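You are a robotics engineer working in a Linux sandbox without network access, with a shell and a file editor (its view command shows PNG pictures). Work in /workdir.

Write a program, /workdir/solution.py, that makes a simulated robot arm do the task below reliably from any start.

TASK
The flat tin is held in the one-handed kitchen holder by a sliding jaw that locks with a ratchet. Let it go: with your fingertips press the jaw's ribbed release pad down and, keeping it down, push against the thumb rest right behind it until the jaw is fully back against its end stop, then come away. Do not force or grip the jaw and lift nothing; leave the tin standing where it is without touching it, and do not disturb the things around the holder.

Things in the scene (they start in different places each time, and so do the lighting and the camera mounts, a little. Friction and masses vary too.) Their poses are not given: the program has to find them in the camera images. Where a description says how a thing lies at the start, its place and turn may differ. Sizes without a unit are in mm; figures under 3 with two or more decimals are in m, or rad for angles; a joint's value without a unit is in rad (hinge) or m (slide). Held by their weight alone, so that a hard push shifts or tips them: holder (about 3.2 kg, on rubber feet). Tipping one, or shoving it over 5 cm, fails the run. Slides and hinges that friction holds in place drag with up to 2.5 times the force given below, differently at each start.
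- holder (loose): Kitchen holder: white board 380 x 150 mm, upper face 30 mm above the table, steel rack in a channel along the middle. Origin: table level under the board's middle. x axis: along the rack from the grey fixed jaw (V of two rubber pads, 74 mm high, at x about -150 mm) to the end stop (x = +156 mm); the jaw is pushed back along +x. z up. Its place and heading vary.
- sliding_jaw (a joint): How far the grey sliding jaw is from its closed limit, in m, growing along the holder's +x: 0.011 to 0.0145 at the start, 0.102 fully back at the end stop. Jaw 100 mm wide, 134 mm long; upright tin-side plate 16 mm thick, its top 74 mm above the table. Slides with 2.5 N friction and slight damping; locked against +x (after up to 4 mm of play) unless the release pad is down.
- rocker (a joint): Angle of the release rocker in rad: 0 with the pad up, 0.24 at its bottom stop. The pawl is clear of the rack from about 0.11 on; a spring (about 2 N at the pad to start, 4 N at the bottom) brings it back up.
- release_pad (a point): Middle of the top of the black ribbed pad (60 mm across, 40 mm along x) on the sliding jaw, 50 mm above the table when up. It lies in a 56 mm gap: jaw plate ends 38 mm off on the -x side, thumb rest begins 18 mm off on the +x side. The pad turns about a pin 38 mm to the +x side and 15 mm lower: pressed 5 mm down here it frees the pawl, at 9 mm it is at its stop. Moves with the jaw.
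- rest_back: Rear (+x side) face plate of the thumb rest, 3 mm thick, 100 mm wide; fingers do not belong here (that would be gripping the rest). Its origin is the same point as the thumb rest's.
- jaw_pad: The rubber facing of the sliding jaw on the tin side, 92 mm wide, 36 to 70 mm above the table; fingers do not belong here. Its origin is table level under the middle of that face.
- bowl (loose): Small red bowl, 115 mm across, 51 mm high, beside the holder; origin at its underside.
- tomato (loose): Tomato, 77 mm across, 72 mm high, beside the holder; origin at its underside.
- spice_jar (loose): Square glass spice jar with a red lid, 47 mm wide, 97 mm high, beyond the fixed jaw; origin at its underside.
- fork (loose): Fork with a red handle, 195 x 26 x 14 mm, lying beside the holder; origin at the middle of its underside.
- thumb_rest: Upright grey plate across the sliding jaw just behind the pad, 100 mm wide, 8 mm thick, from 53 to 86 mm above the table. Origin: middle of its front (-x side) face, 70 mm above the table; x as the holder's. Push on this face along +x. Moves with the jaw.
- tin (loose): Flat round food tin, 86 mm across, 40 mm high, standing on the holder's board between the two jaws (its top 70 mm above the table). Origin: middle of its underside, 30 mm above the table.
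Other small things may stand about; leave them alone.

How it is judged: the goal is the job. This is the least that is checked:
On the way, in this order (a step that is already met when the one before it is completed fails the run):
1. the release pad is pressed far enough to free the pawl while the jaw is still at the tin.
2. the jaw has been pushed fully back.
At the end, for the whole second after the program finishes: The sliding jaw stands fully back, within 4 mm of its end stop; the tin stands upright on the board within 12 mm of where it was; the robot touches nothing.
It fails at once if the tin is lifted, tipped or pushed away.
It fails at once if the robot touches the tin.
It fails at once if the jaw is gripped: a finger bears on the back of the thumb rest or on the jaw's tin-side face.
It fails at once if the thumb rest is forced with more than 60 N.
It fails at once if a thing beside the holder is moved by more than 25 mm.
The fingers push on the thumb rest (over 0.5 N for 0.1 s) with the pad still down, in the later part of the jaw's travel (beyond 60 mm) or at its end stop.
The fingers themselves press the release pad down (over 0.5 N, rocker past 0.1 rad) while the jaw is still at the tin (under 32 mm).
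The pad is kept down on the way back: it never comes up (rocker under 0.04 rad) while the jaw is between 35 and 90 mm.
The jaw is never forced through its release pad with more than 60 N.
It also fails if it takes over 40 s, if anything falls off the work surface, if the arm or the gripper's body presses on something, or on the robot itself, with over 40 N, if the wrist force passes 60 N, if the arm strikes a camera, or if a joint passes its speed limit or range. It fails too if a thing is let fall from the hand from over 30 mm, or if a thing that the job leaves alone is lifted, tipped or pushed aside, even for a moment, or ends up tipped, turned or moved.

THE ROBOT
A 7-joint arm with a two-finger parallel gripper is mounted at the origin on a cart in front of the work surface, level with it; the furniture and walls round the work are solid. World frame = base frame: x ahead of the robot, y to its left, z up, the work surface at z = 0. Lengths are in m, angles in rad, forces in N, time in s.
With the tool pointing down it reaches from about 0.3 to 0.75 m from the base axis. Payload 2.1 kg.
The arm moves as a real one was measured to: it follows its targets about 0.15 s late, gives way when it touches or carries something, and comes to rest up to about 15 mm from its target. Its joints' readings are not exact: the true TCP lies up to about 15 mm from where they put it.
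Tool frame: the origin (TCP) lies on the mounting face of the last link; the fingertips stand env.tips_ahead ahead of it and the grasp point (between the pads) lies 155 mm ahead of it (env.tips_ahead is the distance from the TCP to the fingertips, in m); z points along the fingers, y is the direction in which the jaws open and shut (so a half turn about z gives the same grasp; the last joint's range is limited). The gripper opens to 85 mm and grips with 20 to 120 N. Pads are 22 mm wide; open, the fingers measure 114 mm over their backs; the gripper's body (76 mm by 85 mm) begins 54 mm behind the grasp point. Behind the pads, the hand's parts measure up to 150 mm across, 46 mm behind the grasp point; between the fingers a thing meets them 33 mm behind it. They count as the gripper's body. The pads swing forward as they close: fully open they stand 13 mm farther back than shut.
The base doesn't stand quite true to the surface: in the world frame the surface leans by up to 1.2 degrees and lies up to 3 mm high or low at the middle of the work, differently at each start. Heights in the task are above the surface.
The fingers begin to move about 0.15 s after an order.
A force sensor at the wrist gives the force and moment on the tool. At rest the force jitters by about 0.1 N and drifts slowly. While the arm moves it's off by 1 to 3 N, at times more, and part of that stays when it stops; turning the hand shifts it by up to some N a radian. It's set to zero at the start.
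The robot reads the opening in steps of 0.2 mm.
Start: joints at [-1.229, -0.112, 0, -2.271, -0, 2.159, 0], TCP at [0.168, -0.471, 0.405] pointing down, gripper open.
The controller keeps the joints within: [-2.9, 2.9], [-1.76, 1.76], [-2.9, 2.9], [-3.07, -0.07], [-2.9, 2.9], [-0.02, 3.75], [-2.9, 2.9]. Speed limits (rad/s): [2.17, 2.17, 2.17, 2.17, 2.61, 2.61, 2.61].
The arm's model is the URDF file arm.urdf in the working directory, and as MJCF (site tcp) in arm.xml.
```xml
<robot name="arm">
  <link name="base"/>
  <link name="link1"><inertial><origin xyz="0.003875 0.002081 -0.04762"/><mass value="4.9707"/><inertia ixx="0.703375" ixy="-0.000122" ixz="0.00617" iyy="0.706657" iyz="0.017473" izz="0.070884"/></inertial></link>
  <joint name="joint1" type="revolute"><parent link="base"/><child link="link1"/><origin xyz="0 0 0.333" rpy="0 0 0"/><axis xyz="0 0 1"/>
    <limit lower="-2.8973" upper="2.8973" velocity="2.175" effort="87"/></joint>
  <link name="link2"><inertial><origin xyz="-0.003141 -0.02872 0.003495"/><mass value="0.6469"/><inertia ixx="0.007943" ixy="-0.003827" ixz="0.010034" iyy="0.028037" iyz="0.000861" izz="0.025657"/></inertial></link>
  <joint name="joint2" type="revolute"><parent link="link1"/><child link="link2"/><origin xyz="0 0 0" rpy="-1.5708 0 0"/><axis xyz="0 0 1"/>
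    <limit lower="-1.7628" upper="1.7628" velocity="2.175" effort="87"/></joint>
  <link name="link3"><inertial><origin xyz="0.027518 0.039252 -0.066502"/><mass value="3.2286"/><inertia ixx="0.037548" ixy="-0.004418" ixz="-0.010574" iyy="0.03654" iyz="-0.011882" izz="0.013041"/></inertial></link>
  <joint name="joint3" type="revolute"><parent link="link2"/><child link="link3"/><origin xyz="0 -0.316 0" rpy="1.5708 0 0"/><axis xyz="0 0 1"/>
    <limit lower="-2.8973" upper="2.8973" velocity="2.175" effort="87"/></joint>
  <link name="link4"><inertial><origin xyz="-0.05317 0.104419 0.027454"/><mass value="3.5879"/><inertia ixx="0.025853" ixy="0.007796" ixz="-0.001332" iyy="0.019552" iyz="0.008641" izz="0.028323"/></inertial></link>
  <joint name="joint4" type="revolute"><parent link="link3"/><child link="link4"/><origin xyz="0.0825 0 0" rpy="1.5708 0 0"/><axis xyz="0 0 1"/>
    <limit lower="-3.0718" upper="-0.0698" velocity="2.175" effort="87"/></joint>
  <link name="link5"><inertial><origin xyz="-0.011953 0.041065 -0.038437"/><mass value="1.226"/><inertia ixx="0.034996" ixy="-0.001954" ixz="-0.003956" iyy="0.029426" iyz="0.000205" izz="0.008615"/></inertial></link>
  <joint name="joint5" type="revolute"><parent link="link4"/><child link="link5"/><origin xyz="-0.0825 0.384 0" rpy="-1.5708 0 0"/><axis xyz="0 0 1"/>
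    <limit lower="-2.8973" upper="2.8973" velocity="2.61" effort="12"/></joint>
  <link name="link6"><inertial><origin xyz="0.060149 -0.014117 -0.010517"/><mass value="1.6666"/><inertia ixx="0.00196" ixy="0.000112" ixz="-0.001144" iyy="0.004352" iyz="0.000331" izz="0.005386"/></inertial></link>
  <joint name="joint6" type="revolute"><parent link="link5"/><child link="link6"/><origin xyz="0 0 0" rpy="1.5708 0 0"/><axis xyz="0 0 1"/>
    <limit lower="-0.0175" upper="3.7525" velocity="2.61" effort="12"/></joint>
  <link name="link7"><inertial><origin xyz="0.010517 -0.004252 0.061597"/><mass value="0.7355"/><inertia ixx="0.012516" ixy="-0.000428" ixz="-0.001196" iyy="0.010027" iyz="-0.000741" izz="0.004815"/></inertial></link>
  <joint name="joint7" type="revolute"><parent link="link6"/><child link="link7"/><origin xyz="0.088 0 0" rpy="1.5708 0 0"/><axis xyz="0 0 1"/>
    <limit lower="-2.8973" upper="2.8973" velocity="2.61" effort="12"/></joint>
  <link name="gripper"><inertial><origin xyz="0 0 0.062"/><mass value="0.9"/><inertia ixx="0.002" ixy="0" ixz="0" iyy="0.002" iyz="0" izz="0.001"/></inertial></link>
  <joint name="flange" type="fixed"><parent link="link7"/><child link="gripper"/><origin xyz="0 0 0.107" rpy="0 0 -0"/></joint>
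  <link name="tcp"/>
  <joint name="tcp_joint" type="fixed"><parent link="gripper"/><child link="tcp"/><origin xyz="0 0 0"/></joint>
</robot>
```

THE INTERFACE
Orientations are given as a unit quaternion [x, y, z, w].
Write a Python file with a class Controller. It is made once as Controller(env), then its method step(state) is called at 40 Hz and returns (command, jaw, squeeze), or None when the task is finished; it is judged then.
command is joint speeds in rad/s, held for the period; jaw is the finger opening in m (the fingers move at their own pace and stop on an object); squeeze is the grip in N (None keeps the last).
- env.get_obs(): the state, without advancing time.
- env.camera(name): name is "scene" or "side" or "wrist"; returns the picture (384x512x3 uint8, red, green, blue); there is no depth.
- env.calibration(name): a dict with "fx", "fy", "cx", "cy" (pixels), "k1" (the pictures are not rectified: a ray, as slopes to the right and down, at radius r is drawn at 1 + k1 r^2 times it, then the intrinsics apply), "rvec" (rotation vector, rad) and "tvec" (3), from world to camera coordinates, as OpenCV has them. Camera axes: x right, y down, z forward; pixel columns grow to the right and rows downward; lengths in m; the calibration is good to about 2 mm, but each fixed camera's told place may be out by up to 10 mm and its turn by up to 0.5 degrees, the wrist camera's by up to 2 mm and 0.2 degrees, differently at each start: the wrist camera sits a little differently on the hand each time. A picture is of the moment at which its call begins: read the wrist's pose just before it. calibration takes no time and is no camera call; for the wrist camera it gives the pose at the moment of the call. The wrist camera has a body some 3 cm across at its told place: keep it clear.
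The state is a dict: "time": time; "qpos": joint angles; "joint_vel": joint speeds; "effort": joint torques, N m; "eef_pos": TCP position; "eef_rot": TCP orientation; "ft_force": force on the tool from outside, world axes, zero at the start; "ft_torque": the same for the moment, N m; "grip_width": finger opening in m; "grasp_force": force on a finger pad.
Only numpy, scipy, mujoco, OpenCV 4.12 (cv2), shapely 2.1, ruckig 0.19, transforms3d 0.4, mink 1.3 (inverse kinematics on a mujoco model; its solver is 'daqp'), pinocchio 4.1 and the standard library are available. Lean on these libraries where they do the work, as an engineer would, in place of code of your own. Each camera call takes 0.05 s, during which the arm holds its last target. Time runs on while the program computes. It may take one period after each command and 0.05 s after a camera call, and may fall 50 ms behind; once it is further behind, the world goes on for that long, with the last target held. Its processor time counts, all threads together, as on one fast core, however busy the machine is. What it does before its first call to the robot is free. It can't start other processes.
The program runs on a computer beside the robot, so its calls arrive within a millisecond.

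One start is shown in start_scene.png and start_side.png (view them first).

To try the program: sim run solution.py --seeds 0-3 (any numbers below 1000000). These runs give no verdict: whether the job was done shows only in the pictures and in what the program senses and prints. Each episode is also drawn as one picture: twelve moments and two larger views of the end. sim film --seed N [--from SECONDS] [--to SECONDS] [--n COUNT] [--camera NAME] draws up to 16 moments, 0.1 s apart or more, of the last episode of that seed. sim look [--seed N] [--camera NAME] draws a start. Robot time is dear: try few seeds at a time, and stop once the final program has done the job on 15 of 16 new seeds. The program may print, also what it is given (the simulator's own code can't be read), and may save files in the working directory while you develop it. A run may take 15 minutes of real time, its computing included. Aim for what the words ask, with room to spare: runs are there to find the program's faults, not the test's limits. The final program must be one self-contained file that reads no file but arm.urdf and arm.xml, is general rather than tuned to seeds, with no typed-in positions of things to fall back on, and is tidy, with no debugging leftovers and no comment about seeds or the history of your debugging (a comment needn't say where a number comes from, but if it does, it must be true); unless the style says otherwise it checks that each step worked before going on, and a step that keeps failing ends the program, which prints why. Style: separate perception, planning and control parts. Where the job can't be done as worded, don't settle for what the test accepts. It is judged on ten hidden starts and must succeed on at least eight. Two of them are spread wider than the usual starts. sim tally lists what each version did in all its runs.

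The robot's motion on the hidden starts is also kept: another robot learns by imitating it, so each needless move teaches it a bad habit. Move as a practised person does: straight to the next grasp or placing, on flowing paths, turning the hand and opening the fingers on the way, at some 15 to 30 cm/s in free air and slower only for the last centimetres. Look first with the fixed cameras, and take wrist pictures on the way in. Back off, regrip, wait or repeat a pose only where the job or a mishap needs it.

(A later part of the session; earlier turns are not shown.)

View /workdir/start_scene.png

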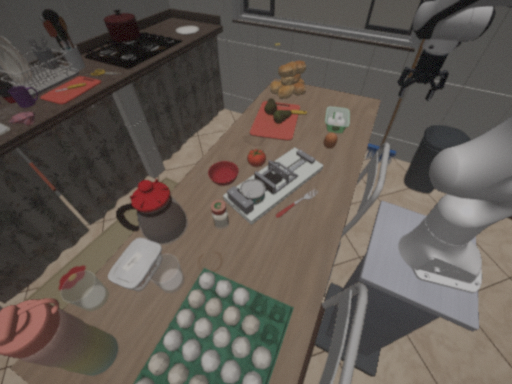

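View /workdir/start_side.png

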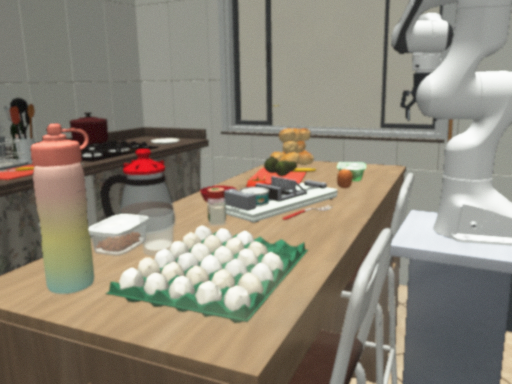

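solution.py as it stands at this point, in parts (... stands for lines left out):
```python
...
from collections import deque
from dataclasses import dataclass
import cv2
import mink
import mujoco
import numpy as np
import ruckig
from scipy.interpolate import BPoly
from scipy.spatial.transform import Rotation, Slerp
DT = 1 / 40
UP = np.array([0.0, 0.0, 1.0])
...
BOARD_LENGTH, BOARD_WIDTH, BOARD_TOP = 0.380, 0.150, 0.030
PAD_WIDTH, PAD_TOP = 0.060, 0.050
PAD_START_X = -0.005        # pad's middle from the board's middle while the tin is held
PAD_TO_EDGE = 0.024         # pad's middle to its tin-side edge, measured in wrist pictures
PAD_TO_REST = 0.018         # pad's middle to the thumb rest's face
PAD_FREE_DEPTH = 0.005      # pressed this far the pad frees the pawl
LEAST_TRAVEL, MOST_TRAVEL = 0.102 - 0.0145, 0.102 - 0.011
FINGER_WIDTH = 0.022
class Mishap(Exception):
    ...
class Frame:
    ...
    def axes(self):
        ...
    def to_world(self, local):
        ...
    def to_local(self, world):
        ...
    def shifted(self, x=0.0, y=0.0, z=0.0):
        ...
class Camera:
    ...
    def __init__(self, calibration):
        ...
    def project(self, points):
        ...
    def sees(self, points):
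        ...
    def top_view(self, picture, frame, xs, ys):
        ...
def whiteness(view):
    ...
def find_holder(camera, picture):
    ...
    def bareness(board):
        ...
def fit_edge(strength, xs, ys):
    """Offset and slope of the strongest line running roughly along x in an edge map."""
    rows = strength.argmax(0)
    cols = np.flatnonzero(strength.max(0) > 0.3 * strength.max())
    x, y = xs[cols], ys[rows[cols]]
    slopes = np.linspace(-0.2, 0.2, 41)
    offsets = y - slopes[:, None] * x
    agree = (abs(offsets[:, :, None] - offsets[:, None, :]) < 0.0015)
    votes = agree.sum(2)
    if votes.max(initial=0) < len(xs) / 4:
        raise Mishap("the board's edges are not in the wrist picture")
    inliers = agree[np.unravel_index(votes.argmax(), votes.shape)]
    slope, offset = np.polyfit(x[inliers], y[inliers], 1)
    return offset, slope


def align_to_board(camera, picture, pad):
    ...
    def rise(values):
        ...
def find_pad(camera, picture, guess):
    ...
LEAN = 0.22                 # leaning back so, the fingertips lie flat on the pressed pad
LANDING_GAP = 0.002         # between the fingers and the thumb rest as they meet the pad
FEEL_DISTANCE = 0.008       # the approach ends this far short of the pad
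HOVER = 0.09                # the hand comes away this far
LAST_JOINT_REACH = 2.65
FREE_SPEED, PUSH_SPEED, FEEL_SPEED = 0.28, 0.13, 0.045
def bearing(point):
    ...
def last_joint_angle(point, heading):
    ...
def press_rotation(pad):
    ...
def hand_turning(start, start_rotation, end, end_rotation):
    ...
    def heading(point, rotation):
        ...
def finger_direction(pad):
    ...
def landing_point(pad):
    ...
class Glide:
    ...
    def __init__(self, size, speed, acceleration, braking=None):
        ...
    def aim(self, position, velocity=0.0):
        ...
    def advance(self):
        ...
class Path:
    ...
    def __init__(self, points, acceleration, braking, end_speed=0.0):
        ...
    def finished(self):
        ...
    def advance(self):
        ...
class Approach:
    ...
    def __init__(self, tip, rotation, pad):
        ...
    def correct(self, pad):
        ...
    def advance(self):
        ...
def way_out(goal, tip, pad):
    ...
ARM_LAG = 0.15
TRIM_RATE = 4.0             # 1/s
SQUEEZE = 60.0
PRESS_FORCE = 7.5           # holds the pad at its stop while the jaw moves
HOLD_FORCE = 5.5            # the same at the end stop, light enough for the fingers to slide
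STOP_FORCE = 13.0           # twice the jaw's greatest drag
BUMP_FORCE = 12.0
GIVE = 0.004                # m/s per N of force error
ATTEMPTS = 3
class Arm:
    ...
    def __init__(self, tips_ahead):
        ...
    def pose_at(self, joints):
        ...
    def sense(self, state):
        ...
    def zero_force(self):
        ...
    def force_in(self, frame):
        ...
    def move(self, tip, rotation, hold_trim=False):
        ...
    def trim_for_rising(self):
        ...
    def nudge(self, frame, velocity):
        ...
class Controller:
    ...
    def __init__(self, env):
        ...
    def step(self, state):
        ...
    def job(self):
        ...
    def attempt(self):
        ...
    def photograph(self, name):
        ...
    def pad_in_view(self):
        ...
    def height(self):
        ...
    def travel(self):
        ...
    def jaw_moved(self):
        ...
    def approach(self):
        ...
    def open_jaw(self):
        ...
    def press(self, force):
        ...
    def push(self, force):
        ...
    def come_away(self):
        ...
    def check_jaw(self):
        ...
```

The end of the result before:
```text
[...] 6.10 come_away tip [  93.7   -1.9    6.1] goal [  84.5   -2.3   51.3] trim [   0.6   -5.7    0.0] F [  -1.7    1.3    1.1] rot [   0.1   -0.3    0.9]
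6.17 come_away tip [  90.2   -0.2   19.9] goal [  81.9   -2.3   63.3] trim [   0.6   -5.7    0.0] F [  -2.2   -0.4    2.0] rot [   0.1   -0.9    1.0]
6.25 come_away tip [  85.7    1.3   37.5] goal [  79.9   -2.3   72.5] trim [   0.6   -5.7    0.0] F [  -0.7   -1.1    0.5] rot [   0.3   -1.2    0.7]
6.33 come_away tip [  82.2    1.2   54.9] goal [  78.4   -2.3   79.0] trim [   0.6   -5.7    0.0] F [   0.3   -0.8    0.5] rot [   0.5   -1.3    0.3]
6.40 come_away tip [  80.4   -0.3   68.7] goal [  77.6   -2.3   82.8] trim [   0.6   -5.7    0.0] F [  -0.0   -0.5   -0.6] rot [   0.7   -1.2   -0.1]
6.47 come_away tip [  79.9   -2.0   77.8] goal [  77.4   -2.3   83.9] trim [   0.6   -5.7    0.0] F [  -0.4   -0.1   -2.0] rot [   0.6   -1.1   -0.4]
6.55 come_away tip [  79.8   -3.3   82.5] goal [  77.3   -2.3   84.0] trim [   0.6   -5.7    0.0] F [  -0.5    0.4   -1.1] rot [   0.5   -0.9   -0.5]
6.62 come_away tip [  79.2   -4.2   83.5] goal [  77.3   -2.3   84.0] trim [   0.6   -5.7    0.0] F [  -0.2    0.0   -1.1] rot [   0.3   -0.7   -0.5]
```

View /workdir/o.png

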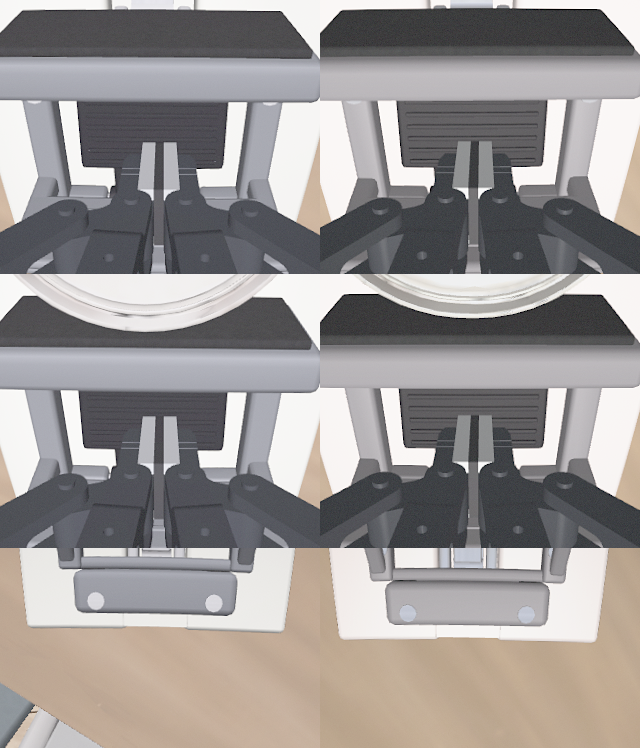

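```bash
cd /workdir; cat > tq.py <<'E'
from solution import *
import pickle,glob
for f in sorted(glob.glob('old/*')+glob.glob('runs/*')):
    d=pickle.load(open(f,'rb')); P=Frame(*d['pad']); L=d['log']
    e=[l for l in L if l['ph']=='push'][-4:]; z=[l for l in L if l['ph']=='come_away'][-4:]
    m=lambda k:(np.mean([l[k] for l in e],0)-np.mean([l[k] for l in z],0))
    F,T=m('ft_force'),m('ft_torque'); T=T-np.cross(e[-1]['tip']-e[-1]['eef_pos'],F); F=F@P.axes;T=T@P.axes
    h=[P.to_local(l['tip'])[2] for l in L if l['ph']=='push']
    print(np.round(F,1),'line of action %.0f mm above tips'%(1e3*T[1]/F[0]),'tip rise in push %.1f mm'%(1e3*(max(h)-h[0])))
E
python tq.py; sed -n '150,$p' solution.py
```

```text
[-15.6  -5.8   5.1] line of action -85 mm above tips tip rise in push 0.0 mm
[-16.1  -5.1   7.2] line of action -80 mm above tips tip rise in push 0.6 mm
[-15.2  -0.8   3.9] line of action -97 mm above tips tip rise in push 1.5 mm
[-16.   -2.8   6.5] line of action -88 mm above tips tip rise in push 0.4 mm
[-15.6  -0.3   5.6] line of action -86 mm above tips tip rise in push 1.6 mm
[-14.6  -1.6   3.9] line of action -98 mm above tips tip rise in push 0.1 mm
[-15.9  -0.7   3.9] line of action -76 mm above tips tip rise in push 0.4 mm
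[-14.5  -1.6   3.2] line of action -88 mm above tips tip rise in push 0.8 mm
[-14.9  -1.    5.3] line of action -99 mm above tips tip rise in push 1.1 mm
[-15.7  -0.8   6.8] line of action -81 mm above tips tip rise in push 0.0 mm
[-15.7  -1.1   3.8] line of action -92 mm above tips tip rise in push 0.5 mm
[-16.2  -1.1   5. ] line of action -91 mm above tips tip rise in push 0.6 mm
    (right, right_slope), (left, left_slope) = (
        fit_edge(np.sqrt(np.maximum(-side * whiter, 0) * np.maximum(side * browner, 0))
                 * (side * ys > 0.02)[:, None], xs, ys)
        for side in (-1, 1))
    scale = BOARD_WIDTH / (left - right)
    if abs(scale - 1) > 0.2 or abs(left_slope - right_slope) > 0.08:
        raise Mishap("the edges in the wrist picture do not fit the board")
    middle = board.to_world([0, (left + right) / 2, 0])
    middle = camera.position + scale * (middle - camera.position)
    heading = board.heading + np.arctan((left_slope + right_slope) / 2)
    return Frame(middle, heading).shifted(z=PAD_TOP - BOARD_TOP)


def find_pad(camera, picture, guess):
    """Frame at the middle of the release pad's top, from a wrist picture and a rough guess."""
    pad = align_to_board(camera, picture, guess)
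    cell, border, depth = 0.0005, 8, 50
    xs, ys = np.arange(-0.075, 0.06, cell), np.arange(-0.04, 0.04, cell)
    grey = np.log(camera.top_view(picture, pad, xs, ys).mean(2) + 20)
    # The pad's tin-side part: black, with the board showing round three sides of it.
    template = np.ones((round(PAD_WIDTH / cell) + 2 * border, border + depth), np.float32)
    template[border:-border, border:] = 0
    _, match, _, (col, row) = cv2.minMaxLoc(cv2.matchTemplate(grey, template, cv2.TM_CCOEFF_NORMED))
    if match < 0.65:
        raise Mishap("the release pad is not in the wrist picture")
    return pad.shifted(x=xs[col + border] + PAD_TO_EDGE, y=ys[row + border] + PAD_WIDTH / 2)


# ------------------------------------------------------------------ planning

LEAN = 0.22                 # leaning back so, the fingertips lie flat on the pressed pad
LANDING_GAP = 0.002         # between the fingers and the thumb rest as they meet the pad
FEEL_DISTANCE = 0.008       # the approach ends this far short of the pad
HOVER = 0.09                # the hand comes away this far
LAST_JOINT_REACH = 2.65
FREE_SPEED, PUSH_SPEED, FEEL_SPEED = 0.28, 0.13, 0.045


def bearing(point):
    return np.arctan2(point[1], point[0])


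def last_joint_angle(point, heading):
    """Roughly the last joint's angle with the hand over a point, its x axis at a heading."""
    return (bearing(point) - heading + np.pi) % (2 * np.pi) - np.pi


def press_rotation(pad):
    """Fingers side by side across the pad and the wrist camera on the tin's side, or as near
    to that as the last joint reaches."""
    wanted = last_joint_angle(pad.origin, pad.heading)
    short = wanted - np.clip(wanted, -LAST_JOINT_REACH, LAST_JOINT_REACH)
    return Rotation.from_euler("ZYZ", [pad.heading, -LEAN, short]) * Rotation.from_euler("x", np.pi)


def hand_turning(start, start_rotation, end, end_rotation):
    """The hand's rotation as a function on 0..1, going the way round that the last joint can."""
    def heading(point, rotation):
        return bearing(point) - last_joint_angle(point, bearing(rotation.apply([1, 0, 0])))

    turn = heading(end, end_rotation) - heading(start, start_rotation)
    leaning = Slerp([0, 1], Rotation.concatenate(
        [start_rotation, Rotation.from_euler("z", -turn) * end_rotation]))
    return lambda share: Rotation.from_euler("z", share * turn) * leaning(share)


def finger_direction(pad):
    return pad.axes @ [np.sin(LEAN), 0, -np.cos(LEAN)]


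def landing_point(pad):
    """Middle of the fingertips at the moment their lower edge meets the pad."""
    half = FINGER_WIDTH / 2
    return pad.to_world([PAD_TO_REST - LANDING_GAP - half * np.cos(LEAN), 0, half * np.sin(LEAN)])


class Glide:
    """Jerk-limited motion of some coordinates towards a goal that may change on the way."""

    def __init__(self, size, speed, acceleration, braking=None):
        self.generator = ruckig.Ruckig(size, DT)
        self.input, self.output = ruckig.InputParameter(size), ruckig.OutputParameter(size)
        self.input.current_position = self.input.target_position = size * [0.0]
        self.input.max_velocity = size * [speed]
        self.input.max_acceleration = size * [acceleration]
        self.input.min_acceleration = size * [-(braking or acceleration)]
        self.input.max_jerk = size * [6 * acceleration]
        self.arrived = True

    def aim(self, position, velocity=0.0):
        self.input.target_position = list(position)
        self.input.target_velocity = len(position) * [velocity]
        self.arrived = False

    def advance(self):
        self.arrived = self.generator.update(self.input, self.output) == ruckig.Result.Finished
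        self.output.pass_to_input(self.input)
        return np.array(self.output.new_position)


class Path:
    """A Bezier curve, travelled at a free-air speed."""

    def __init__(self, points, acceleration, braking, end_speed=0.0):
        self.curve = BPoly(np.array(points)[:, None], [0, 1])
        self.knots = np.linspace(0, 1, 400)
        steps = np.linalg.norm(np.diff(self.curve(self.knots), axis=0), axis=1)
        self.lengths = np.r_[0, np.cumsum(steps)]
        self.progress = Glide(1, FREE_SPEED, acceleration, braking)
        self.progress.aim(self.lengths[-1:], end_speed)
        self.share = 0.0

    @property
    def finished(self):
        return self.progress.arrived

    def advance(self):
        length = min(self.progress.advance()[0], self.lengths[-1])
        self.share = length / self.lengths[-1]
        return self.curve(np.interp(length, self.lengths, self.knots))


class Approach:
    """One curve from the hand to just short of the pad, ending along the fingers' direction.
    Better estimates of the pad are blended in while it is being followed."""

    def __init__(self, tip, rotation, pad):
        self.pad = pad
        end = landing_point(pad) - FEEL_DISTANCE * finger_direction(pad)
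        corner = end - np.clip(tip[2] - end[2], 0.05, 0.17) * finger_direction(pad)
        self.path = Path([tip, corner, corner, end], acceleration=0.7, braking=0.2, end_speed=FEEL_SPEED)
        self.turning = hand_turning(tip, rotation, end, press_rotation(pad))
        self.correction = Glide(4, speed=0.2, acceleration=1.2)

    def correct(self, pad):
        self.correction.aim([*(pad.origin - self.pad.origin), pad.heading - self.pad.heading])

    def advance(self):
        tip, correction = self.path.advance(), self.correction.advance()
        # The hand turns evenly, easing out so as to be done before the descent.
        share = np.clip(self.path.share / 0.85, 0, 1)
        rotation = self.turning(min(1.25 * share - 0.25 * share ** 5, 1.0))
        return tip + correction[:3], Rotation.from_euler("z", correction[3]) * rotation


def way_out(goal, tip, pad):
    """From a goal that presses beyond the fingertips: ease the push, then draw the fingers out."""
    eased = np.r_[tip[:2], goal[2]]
    back = -finger_direction(pad)
    return Path([goal, eased, eased, eased, tip + HOVER * back], acceleration=0.8, braking=0.5)


# ------------------------------------------------------------------- control

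ARM_LAG = 0.15
TRIM_RATE = 4.0             # 1/s
SQUEEZE = 60.0
PRESS_FORCE = 7.5           # holds the pad at its stop while the jaw moves
HOLD_FORCE = 5.5            # the same at the end stop, light enough for the fingers to slide
STOP_FORCE = 13.0           # twice the jaw's greatest drag
BUMP_FORCE = 12.0
GIVE = 0.004                # m/s per N of force error
ATTEMPTS = 3


class Arm:
    """Turns fingertip poses into joint speeds and trims away what friction leaves undone."""

    def __init__(self, tips_ahead):
        spec = mujoco.MjSpec.from_file("arm.xml")
        spec.body("gripper").add_site(name="tips", pos=[0, 0, tips_ahead])
        model = spec.compile()
        self.target, self.probe = mink.Configuration(model), mink.Configuration(model)
        self.reach = mink.FrameTask("tips", "site", position_cost=1.0, orientation_cost=0.2)
        self.posture = mink.PostureTask(model, cost=[0, 0, 0.02, 0, 0, 0, 0], gain=0.1)
        self.limits = [mink.ConfigurationLimit(model, gain=0.2, min_distance_from_limits=0.06),
                       mink.VelocityLimit(model, {model.joint(i).name: 1.9 for i in range(7)})]
        self.trim_position, self.trim_turn = np.zeros(3), np.zeros(3)
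        self.forces = deque(maxlen=8)
        self.force_zero = np.zeros(3)
        self.time = self.lagged = self.tip = self.rotation = self.goal = None

    def pose_at(self, joints):
        self.probe.update(joints)
        pose = self.probe.get_transform_frame_to_world("tips", "site")
        return pose.translation(), Rotation.from_matrix(pose.rotation().as_matrix())

    def sense(self, state):
        self.tip, self.rotation = self.pose_at(state["qpos"])
        if self.time is None:
            self.time, self.lagged = state["time"], np.array(state["qpos"])
            self.goal = self.tip, self.rotation
            self.target.update(self.lagged)
            self.posture.set_target(self.lagged)
        self.lagged += (self.target.q - self.lagged) * -np.expm1((self.time - state["time"]) / ARM_LAG)
        self.time = state["time"]
        self.forces.append(np.array(state["ft_force"]))

    def zero_force(self):
        self.force_zero = np.mean(self.forces, axis=0)

    def force_in(self, frame):
        """The force that the hand exerts, along the frame's axes."""
        return (self.force_zero - np.mean(list(self.forces)[-2:], axis=0)) @ frame.axes

    def move(self, tip, rotation, hold_trim=False):
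        """The command for one period. Hold the position trim where contact causes the error."""
        self.goal = tip, rotation
        due_tip, due_rotation = self.pose_at(self.lagged)
        turn_error = (due_rotation * self.rotation.inv()).as_rotvec()
        self.trim_turn += TRIM_RATE * DT * (np.clip(turn_error, -0.15, 0.15) - self.trim_turn)
        if not hold_trim:
            error = np.clip(due_tip - self.tip, -0.02, 0.02)
            self.trim_position += TRIM_RATE * DT * (error - self.trim_position)
        trimmed = Rotation.from_rotvec(self.trim_turn) * rotation
        self.reach.set_target(mink.SE3.from_rotation_and_translation(
            mink.SO3.from_matrix(trimmed.as_matrix()), tip + self.trim_position))
        speeds = mink.solve_ik(self.target, [self.reach, self.posture], DT, "daqp",
                               damping=1e-5, limits=self.limits)
        self.target.integrate_inplace(speeds, DT)
        return speeds, 0.0, SQUEEZE

    def trim_for_rising(self):
        """Friction draws the hand towards the base going down and away from it going up, so
        reverse that part of the trim. The goal takes up the change and the target stays put."""
        tip, rotation = self.goal
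        outward = np.r_[tip[:2], 0] / np.linalg.norm(tip[:2])
        trim = -(self.trim_position @ outward) * outward
        self.goal = tip + self.trim_position - trim, rotation
        self.trim_position = trim

    def nudge(self, frame, velocity):
        """The command that moves the goal, in contact, at a velocity along the frame's axes."""
        tip, rotation = self.goal
        return self.move(tip + frame.axes @ velocity * DT, rotation, hold_trim=True)


class Controller:
    """The steps of the job, each a generator of commands that raises Mishap if it fails."""

    def __init__(self, env):
        cv2.setNumThreads(1)
        self.env = env
        self.arm = Arm(env.tips_ahead)
        self.pad = None         # where the pad is now
        self.pad_start = None   # where it was with the jaw at the tin
        self.commands = self.job()

    def step(self, state):
        self.arm.sense(state)
        return next(self.commands, None)

    def job(self):
        for _ in range(ATTEMPTS):
            try:
                self.pad = self.pad or find_holder(*self.photograph("scene"))
                yield from self.attempt()
                print(f"Done: the jaw has gone {1000 * self.jaw_moved():.0f} mm back to its end stop.")
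                return
            except Mishap as mishap:
                print(f"Attempt failed: {mishap}.")
        print(f"Giving up after {ATTEMPTS} attempts.")

    def attempt(self):
        try:
            yield from self.approach()
            yield from self.open_jaw()
        except Mishap:
            yield from self.come_away()
            raise
        yield from self.come_away()
        self.check_jaw()

    def photograph(self, name):
        return Camera(self.env.calibration(name)), self.env.camera(name)

    def pad_in_view(self):
        corners = self.pad.to_world([[x, y, 0] for x in (-0.065, 0.05) for y in (-0.11, 0.11)])
        return Camera(self.env.calibration("wrist")).sees(corners)

    def height(self):
        """How far the fingertips are above meeting the raised pad."""
        return self.arm.tip[2] - landing_point(self.pad)[2]

    def travel(self):
        """How far the fingertips have gone along the rack since they first met the pad."""
        return (self.arm.tip - landing_point(self.pad_start)) @ self.pad_start.axes[:, 0]

    def jaw_moved(self):
        return self.pad_start.to_local(self.pad.origin)[0]

    def approach(self):
        """Fly to the pad, with one wrist picture when it comes into view and one closer in."""
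        plan = Approach(*self.arm.goal, self.pad)
        look_heights, seen = deque([0.12, 0.09]), False
        while not plan.path.finished:
            first_look = len(look_heights) == 2
            if look_heights and (self.height() < look_heights[0] or first_look and self.pad_in_view()):
                look_heights.popleft()
                try:
                    self.pad = find_pad(*self.photograph("wrist"), self.pad)
                    plan.correct(self.pad)
                    seen = True
                except Mishap:
                    if not (seen or first_look):
                        raise
            if self.height() > 0.022:
                self.arm.zero_force()
            if np.linalg.norm(self.arm.force_in(self.pad)) > BUMP_FORCE:
                raise Mishap("the hand met something on its way to the pad")
            yield self.arm.move(*plan.advance())

    def open_jaw(self):
        """Press and push. If the jaw sticks short of its stop, press harder without letting go."""
        for extra_force in 3.0 * np.arange(ATTEMPTS):
            yield from self.press(PRESS_FORCE + extra_force)
            self.pad_start = self.pad_start or self.pad
            yield from self.push(PRESS_FORCE + extra_force)
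            if self.travel() > LEAST_TRAVEL - 0.002:
                return
        raise Mishap(f"the jaw sticks after {1000 * self.travel():.0f} mm")

    def press(self, force):
        """Go down, bearing lightly towards the thumb rest, until the pad is at its stop."""
        deadline = self.arm.time + 2.5
        while self.arm.time < deadline:
            along, across, up = self.arm.force_in(self.pad)
            deep = self.height() < -PAD_FREE_DEPTH and -up > force - 1.5
            firm = self.height() < 0 and -up > force + 2.0
            if (deep or firm) and along < STOP_FORCE / 2:
                return
            speed = GIVE * np.array([2.0, 1.0, 1.25]) * [2.5 - along, -across, -up - force - 2.5]
            speed[0] = min(speed[0], FEEL_SPEED * np.tan(LEAN))
            yield self.arm.nudge(self.pad, np.clip(speed, -FEEL_SPEED, FEEL_SPEED))
        raise Mishap("the pad did not go down")

    def push(self, force):
        """Keep the pad down and push until the jaw stops and the fingers bear on the thumb rest."""
        speed, bearing_time, bottom = 0.0, 0.0, self.height()
        deadline = self.arm.time + 5.0
        while bearing_time < 0.2:
            along, across, up = self.arm.force_in(self.pad)
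            travel = self.travel()
            self.pad = self.pad_start.shifted(x=travel)
            if self.arm.time > deadline:
                raise Mishap("the end stop was not felt")
            if travel > MOST_TRAVEL + 0.010:    # any further would shove the holder
                return
            room = max(LEAST_TRAVEL - travel - speed * ARM_LAG, 0.0)
            speed = min(speed + 0.9 * DT, PUSH_SPEED, np.sqrt(FEEL_SPEED ** 2 + 0.5 * room),
                        3 * GIVE * (STOP_FORCE + 2.0 - along))
            down = np.interp(room, [0.0, 0.02], [HOLD_FORCE, force])
            down += np.interp(self.height() - bottom, [0.002, 0.005], [0.0, 6.0])  # the pad is rising
            # Friction on the pad cannot carry a push this much greater than the press.
            on_rest = along > max(STOP_FORCE, -1.8 * up)
            bearing_time = bearing_time + DT if on_rest else 0.0
            yield self.arm.nudge(self.pad, [speed, -GIVE * across, -GIVE * (down + up)])

    def come_away(self):
        """Let the pad up, draw the fingers out of the gap and let the arm catch up."""
        self.arm.trim_for_rising()
        goal, rotation = self.arm.goal
        path = way_out(goal, self.arm.tip, self.pad)
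        while not path.finished:
            yield self.arm.move(path.advance(), rotation, hold_trim=True)
        for _ in range(round(ARM_LAG / DT)):
            yield self.arm.move(*self.arm.goal, hold_trim=True)

    def check_jaw(self):
        """See that the hand is clear and the jaw has stayed back."""
        if self.height() < HOVER / 2:
            raise Mishap("the hand did not come clear")
        self.pad = find_pad(*self.photograph("wrist"), self.pad)
        if self.jaw_moved() < LEAST_TRAVEL - 0.003:
            raise Mishap(f"the jaw is seen only {1000 * self.jaw_moved():.0f} mm back")
```

```bash
cd /workdir; cat > tq.py <<'E'
from solution import *
import pickle,glob
rows=[]
for f in sorted(glob.glob('old/*')+glob.glob('runs/*')):
    d=pickle.load(open(f,'rb')); P=Frame(*d['pad']); L=d['log']
    def arm(e,z):
        m=lambda k:(np.mean([l[k] for l in e],0)-np.mean([l[k] for l in z],0))
        R=Rotation.from_quat(e[-1]['eef_rot']).as_matrix(); return m('ft_force')@R,m('ft_torque')@R
    pu=[l for l in L if l['ph']=='push']; ap=[l for l in L if l['ph']=='approach'][-6:]
    mid=[l for l in pu if .02<P.to_local(l['tip'])[0]<.07]
    F,T=arm(mid,ap); F2,T2=arm(pu[-4:],[l for l in L if l['ph']=='come_away'][-4:])
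    k=max(i for i,l in enumerate(pu) if l['F'][0]<10.5); F3,T3=arm(pu[-4:],pu[k:k+2])
    rows.append(np.r_[F,T,F2,T2])
    print('mid',np.round(F,1),np.round(T,2),'end',np.round(F2,1),np.round(T2,2),'levers: mid %.0f end %.0f increment %.0f'%(1e3*T[1]/F[0],1e3*T2[1]/F2[0],1e3*T3[1]/F3[0]))
r=np.array(rows)
print('pad contact, sideways lever',np.linalg.lstsq(r[:,[1]],-r[:,3],rcond=None)[0],'along lever, x offset',np.linalg.lstsq(r[:,[0,2]]*[1,-1],r[:,4],rcond=None)[0])
E
python tq.py
```

```text
mid [-3.9  5.9 -9.2] [-1.75 -1.27 -0.01] end [-14.2   5.6  -8.2] [-1.69 -3.79  0.11] levers: mid 324 end 266 increment 269
mid [-4.7  1.6 -7.4] [-0.29 -1.38  0.01] end [-14.2   5.  -10.4] [-1.52 -3.75  0.04] levers: mid 295 end 264 increment 266
mid [-3.3  0.5 -8.4] [-0.2  -0.81 -0.01] end [-14.    0.8  -6.9] [-0.09 -3.91  0.04] levers: mid 250 end 278 increment 261
mid [-5.7  1.1 -9. ] [-0.51 -1.37 -0.01] end [-14.2   2.7  -9.8] [-0.7  -3.88  0.09] levers: mid 240 end 273 increment 269
mid [-2.2  0.1 -7.6] [ 0.09 -0.63  0.01] end [-14.1   0.2  -8.7] [-0.15 -3.77  0.04] levers: mid 286 end 268 increment 266
mid [-2.5  0.5 -7.5] [-0.26 -0.8  -0.01] end [-13.5   1.5  -6.9] [-0.22 -3.77  0.07] levers: mid 316 end 280 increment 223
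mid [-4.7  1.1 -8.3] [-0.3  -1.28 -0.  ] end [-14.8   0.6  -7.2] [-0.14 -3.77  0.07] levers: mid 274 end 255 increment 251
mid [-4.1  1.2 -9.2] [-0.58 -1.26  0.01] end [-13.5   1.5  -6.2] [-0.25 -3.63  0.07] levers: mid 306 end 268 increment 250
mid [-5.   1.1 -8.7] [-0.43 -1.41  0.  ] end [-13.4   0.8  -8.3] [-0.25 -3.81  0.07] levers: mid 284 end 284 increment 254
mid [ -5.1   0.3 -11.4] [-0.1  -1.37  0.01] end [-13.9   0.8  -9.9] [-0.25 -3.69  0.05] levers: mid 270 end 265 increment 206
mid [-3.8  1.9 -9. ] [-0.44 -1.15 -0.01] end [-14.7   1.   -6.8] [-0.25 -4.    0.07] levers: mid 306 end 272 increment 275
mid [-1.8  1.7 -8.4] [-0.55 -0.53 -0.01] end [-14.8   0.9  -8.2] [-0.32 -4.03  0.09] levers: mid 290 end 273 increment 219
pad contact, sideways lever [0.30056332] along lever, x offset [ 0.24669927 -0.01647   ]
```

```bash
cd /workdir; python - <<'E'
s=open('solution.py').read()
def rep(a,b):
    global s
    assert a in s,a
    s=s.replace(a,b)
rep("bearing_time","time_on_rest")
rep("LEAST_TRAVEL - 0.003","LEAST_TRAVEL - TRAVEL_TOLERANCE"); rep("LEAST_TRAVEL - 0.002","LEAST_TRAVEL - TRAVEL_TOLERANCE")
rep("BUMP_FORCE = 12.0\n","SEATING_FORCE = 2.5         # towards the thumb rest while the pad goes down\nBUMP_FORCE = 12.0           # on the way in, this much is a collision\nTRAVEL_TOLERANCE = 0.002\n")
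rep("""            speed = GIVE * np.array([2.0, 1.0, 1.25]) * [2.5 - along, -across, -up - force - 2.5]
""","""            error = np.array([SEATING_FORCE - along, -across, -(force + 2.5) - up])
            speed = GIVE * error * [2.0, 1.0, 1.25]
""")
open('solution.py','w').write(s)
E
cat > stress.py <<'E'
from solution import *
import pickle,glob
rng=np.random.default_rng(0)
def pert(i): return np.clip(i*rng.uniform(.55,1.35)*rng.uniform(.92,1.08,3)+rng.normal(0,3,i.shape),0,255).astype(np.uint8)
E=[];fail=0;cb=0;cn=0
for f in sorted(glob.glob('old/*')+glob.glob('runs/*')):
    d=pickle.load(open(f,'rb')); P=Frame(*d['pad']); s=d['pics'][0]
    g=find_holder(Camera(s[1]),s[2]); print(np.round(g.to_local(P.origin)*1e3),round(np.degrees(P.heading-g.heading),1))
    for k in range(15):
        cn+=1
        try:
            h=find_holder(Camera(s[1]),pert(s[2])); cb+=np.linalg.norm(h.origin-g.origin)>.012 or abs(h.heading-g.heading)>.06
        except Mishap as e: cb+=1; print(e)
    for p in d['pics'][1:3]:
        for k in range(30):
            G=Frame(P.to_world(rng.uniform(-1,1,3)*[.035,.035,.018]),P.heading+rng.uniform(-.12,.12))
            try: q=find_pad(Camera(p[1]),pert(p[2]),G); E.append(np.r_[P.to_local(q.origin)*1e3,np.degrees(q.heading-P.heading)])
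            except Mishap as e: fail+=1; print(e)
E=np.array(E); print('coarse bad',cb,cn,'fine fail',fail,len(E),np.percentile(abs(E),[50,95,100],axis=0).round(1))
E
python stress.py
```

```text
[-12.  12.   4.] 3.2
[ 7. -3.  1.] 0.6
the edges in the wrist picture do not fit the board
[ 3.  2. -3.] 2.6
[-4.  2. -1.] 2.9
[-1.  9.  3.] 1.2
the edges in the wrist picture do not fit the board
the edges in the wrist picture do not fit the board
the edges in the wrist picture do not fit the board
the edges in the wrist picture do not fit the board
the edges in the wrist picture do not fit the board
the edges in the wrist picture do not fit the board
[16. 16. -1.] 3.0
[ 2. 19.  2.] 2.2
[10. -2.  5.] 1.9
[-13.   1.   1.] 2.0
[9. 9. 1.] 1.1
the edges in the wrist picture do not fit the board
the edges in the wrist picture do not fit the board
the edges in the wrist picture do not fit the board
the edges in the wrist picture do not fit the board
the release pad is not in the wrist picture
the release pad is not in the wrist picture
the edges in the wrist picture do not fit the board
the release pad is not in the wrist picture
the edges in the wrist picture do not fit the board
the edges in the wrist picture do not fit the board
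the release pad is not in the wrist picture
the edges in the wrist picture do not fit the board
the release pad is not in the wrist picture
the release pad is not in the wrist picture
the edges in the wrist picture do not fit the board
the release pad is not in the wrist picture
[-11.  16.  -4.] 1.2
[-2. 12.  1.] 3.0
coarse bad 0 180 fine fail 23 697 [[ 0.4  0.4  0.8  0. ]
 [ 1.5  2.4  2.4  0.2]
 [17.8  8.  35.5  1.5]]
```

```bash
cd /workdir; cat > stress2.py <<'E'
import solution
from solution import *
import pickle,glob
rng=np.random.default_rng(1)
def pert(i): return np.clip(i*rng.uniform(.55,1.35)*rng.uniform(.92,1.08,3)+rng.normal(0,3,i.shape),0,255).astype(np.uint8)
fe=solution.fit_edge; rec=[]
def spy(s,xs,ys): o=fe(s,xs,ys); rec.append(o); return o
solution.fit_edge=spy; ims=[];E=[];n=0
for f in sorted(glob.glob('old/*')+glob.glob('runs/*')):
    d=pickle.load(open(f,'rb')); P=Frame(*d['pad'])
    for p in d['pics'][1:3]:
        c=0
        for k in range(40):
            G=Frame(P.to_world(rng.uniform(-1,1,3)*[.035,.035,.018]),P.heading+rng.uniform(-.12,.12)); I=pert(p[2]); rec.clear()
            try: q=find_pad(Camera(p[1]),I,G); e=abs(P.to_local(q.origin)); E.append(e); bad=e.max()>.006
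            except Mishap as e: bad=True
            n+=bad
            if bad and c<2:
                c+=1; v=Camera(p[1]).top_view(I,G.shifted(z=-.02),np.arange(-.07,.11,.0006),np.arange(-.13,.13,.0006))[:,:,::-1].astype(np.uint8).copy()
                for o,s in rec: cv2.line(v,(0,int((o-.07*s+.13)/.0006)),(300,int((o+.11*s+.13)/.0006)),(0,255,0))
                ims.append(v)
print(n,np.percentile(E,[50,95,100],axis=0)*1e3)
if ims: cv2.imwrite('o.png',np.hstack(ims[:6]))
E
python stress2.py
```

View /workdir/o.png

```text
33 [[ 0.37053912  0.44927124  0.8496543 ]
 [ 1.60559718  2.42040275  2.55168021]
 [18.43429577  8.21609682 36.46093235]]
```

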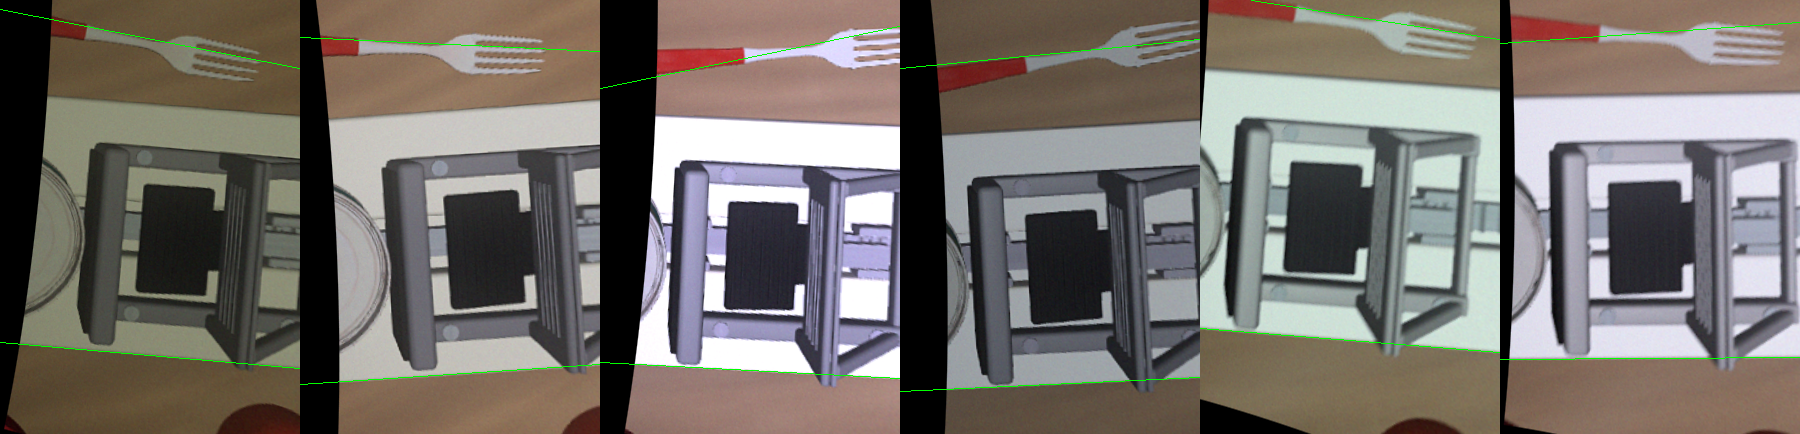

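```bash
cd /workdir; python - <<'E'
s=open('solution.py').read()
def rep(a,b):
    global s
    assert a in s,a
    s=s.replace(a,b)
rep('''    """Offset and slope of the strongest line running roughly along x in an edge map."""
    rows = strength.argmax(0)
''','''    """Offset and slope of the innermost strong line running roughly along x in an edge map.
    Edges further out belong to things beside the board."""
    peaks = (strength == cv2.dilate(strength, np.ones((9, 1)))) & (strength > 0.5 * strength.max(0))
    rows = np.where(peaks, abs(ys)[:, None], np.inf).argmin(0)
''')
rep("abs(scale - 1) > 0.2","abs(scale - 1) > 0.15")
open('solution.py','w').write(s)
E
python stress2.py; python stress.py | tail -3
```

```text
0 [[0.38248712 0.4521686  0.84930705]
 [1.78167789 2.48837561 2.528067  ]
 [2.92212941 3.3299205  4.02543205]]
coarse bad 0 180 fine fail 0 720 [[0.4 0.4 0.8 0. ]
 [1.8 2.5 2.4 0.3]
 [3.  3.4 4.4 0.4]]
```

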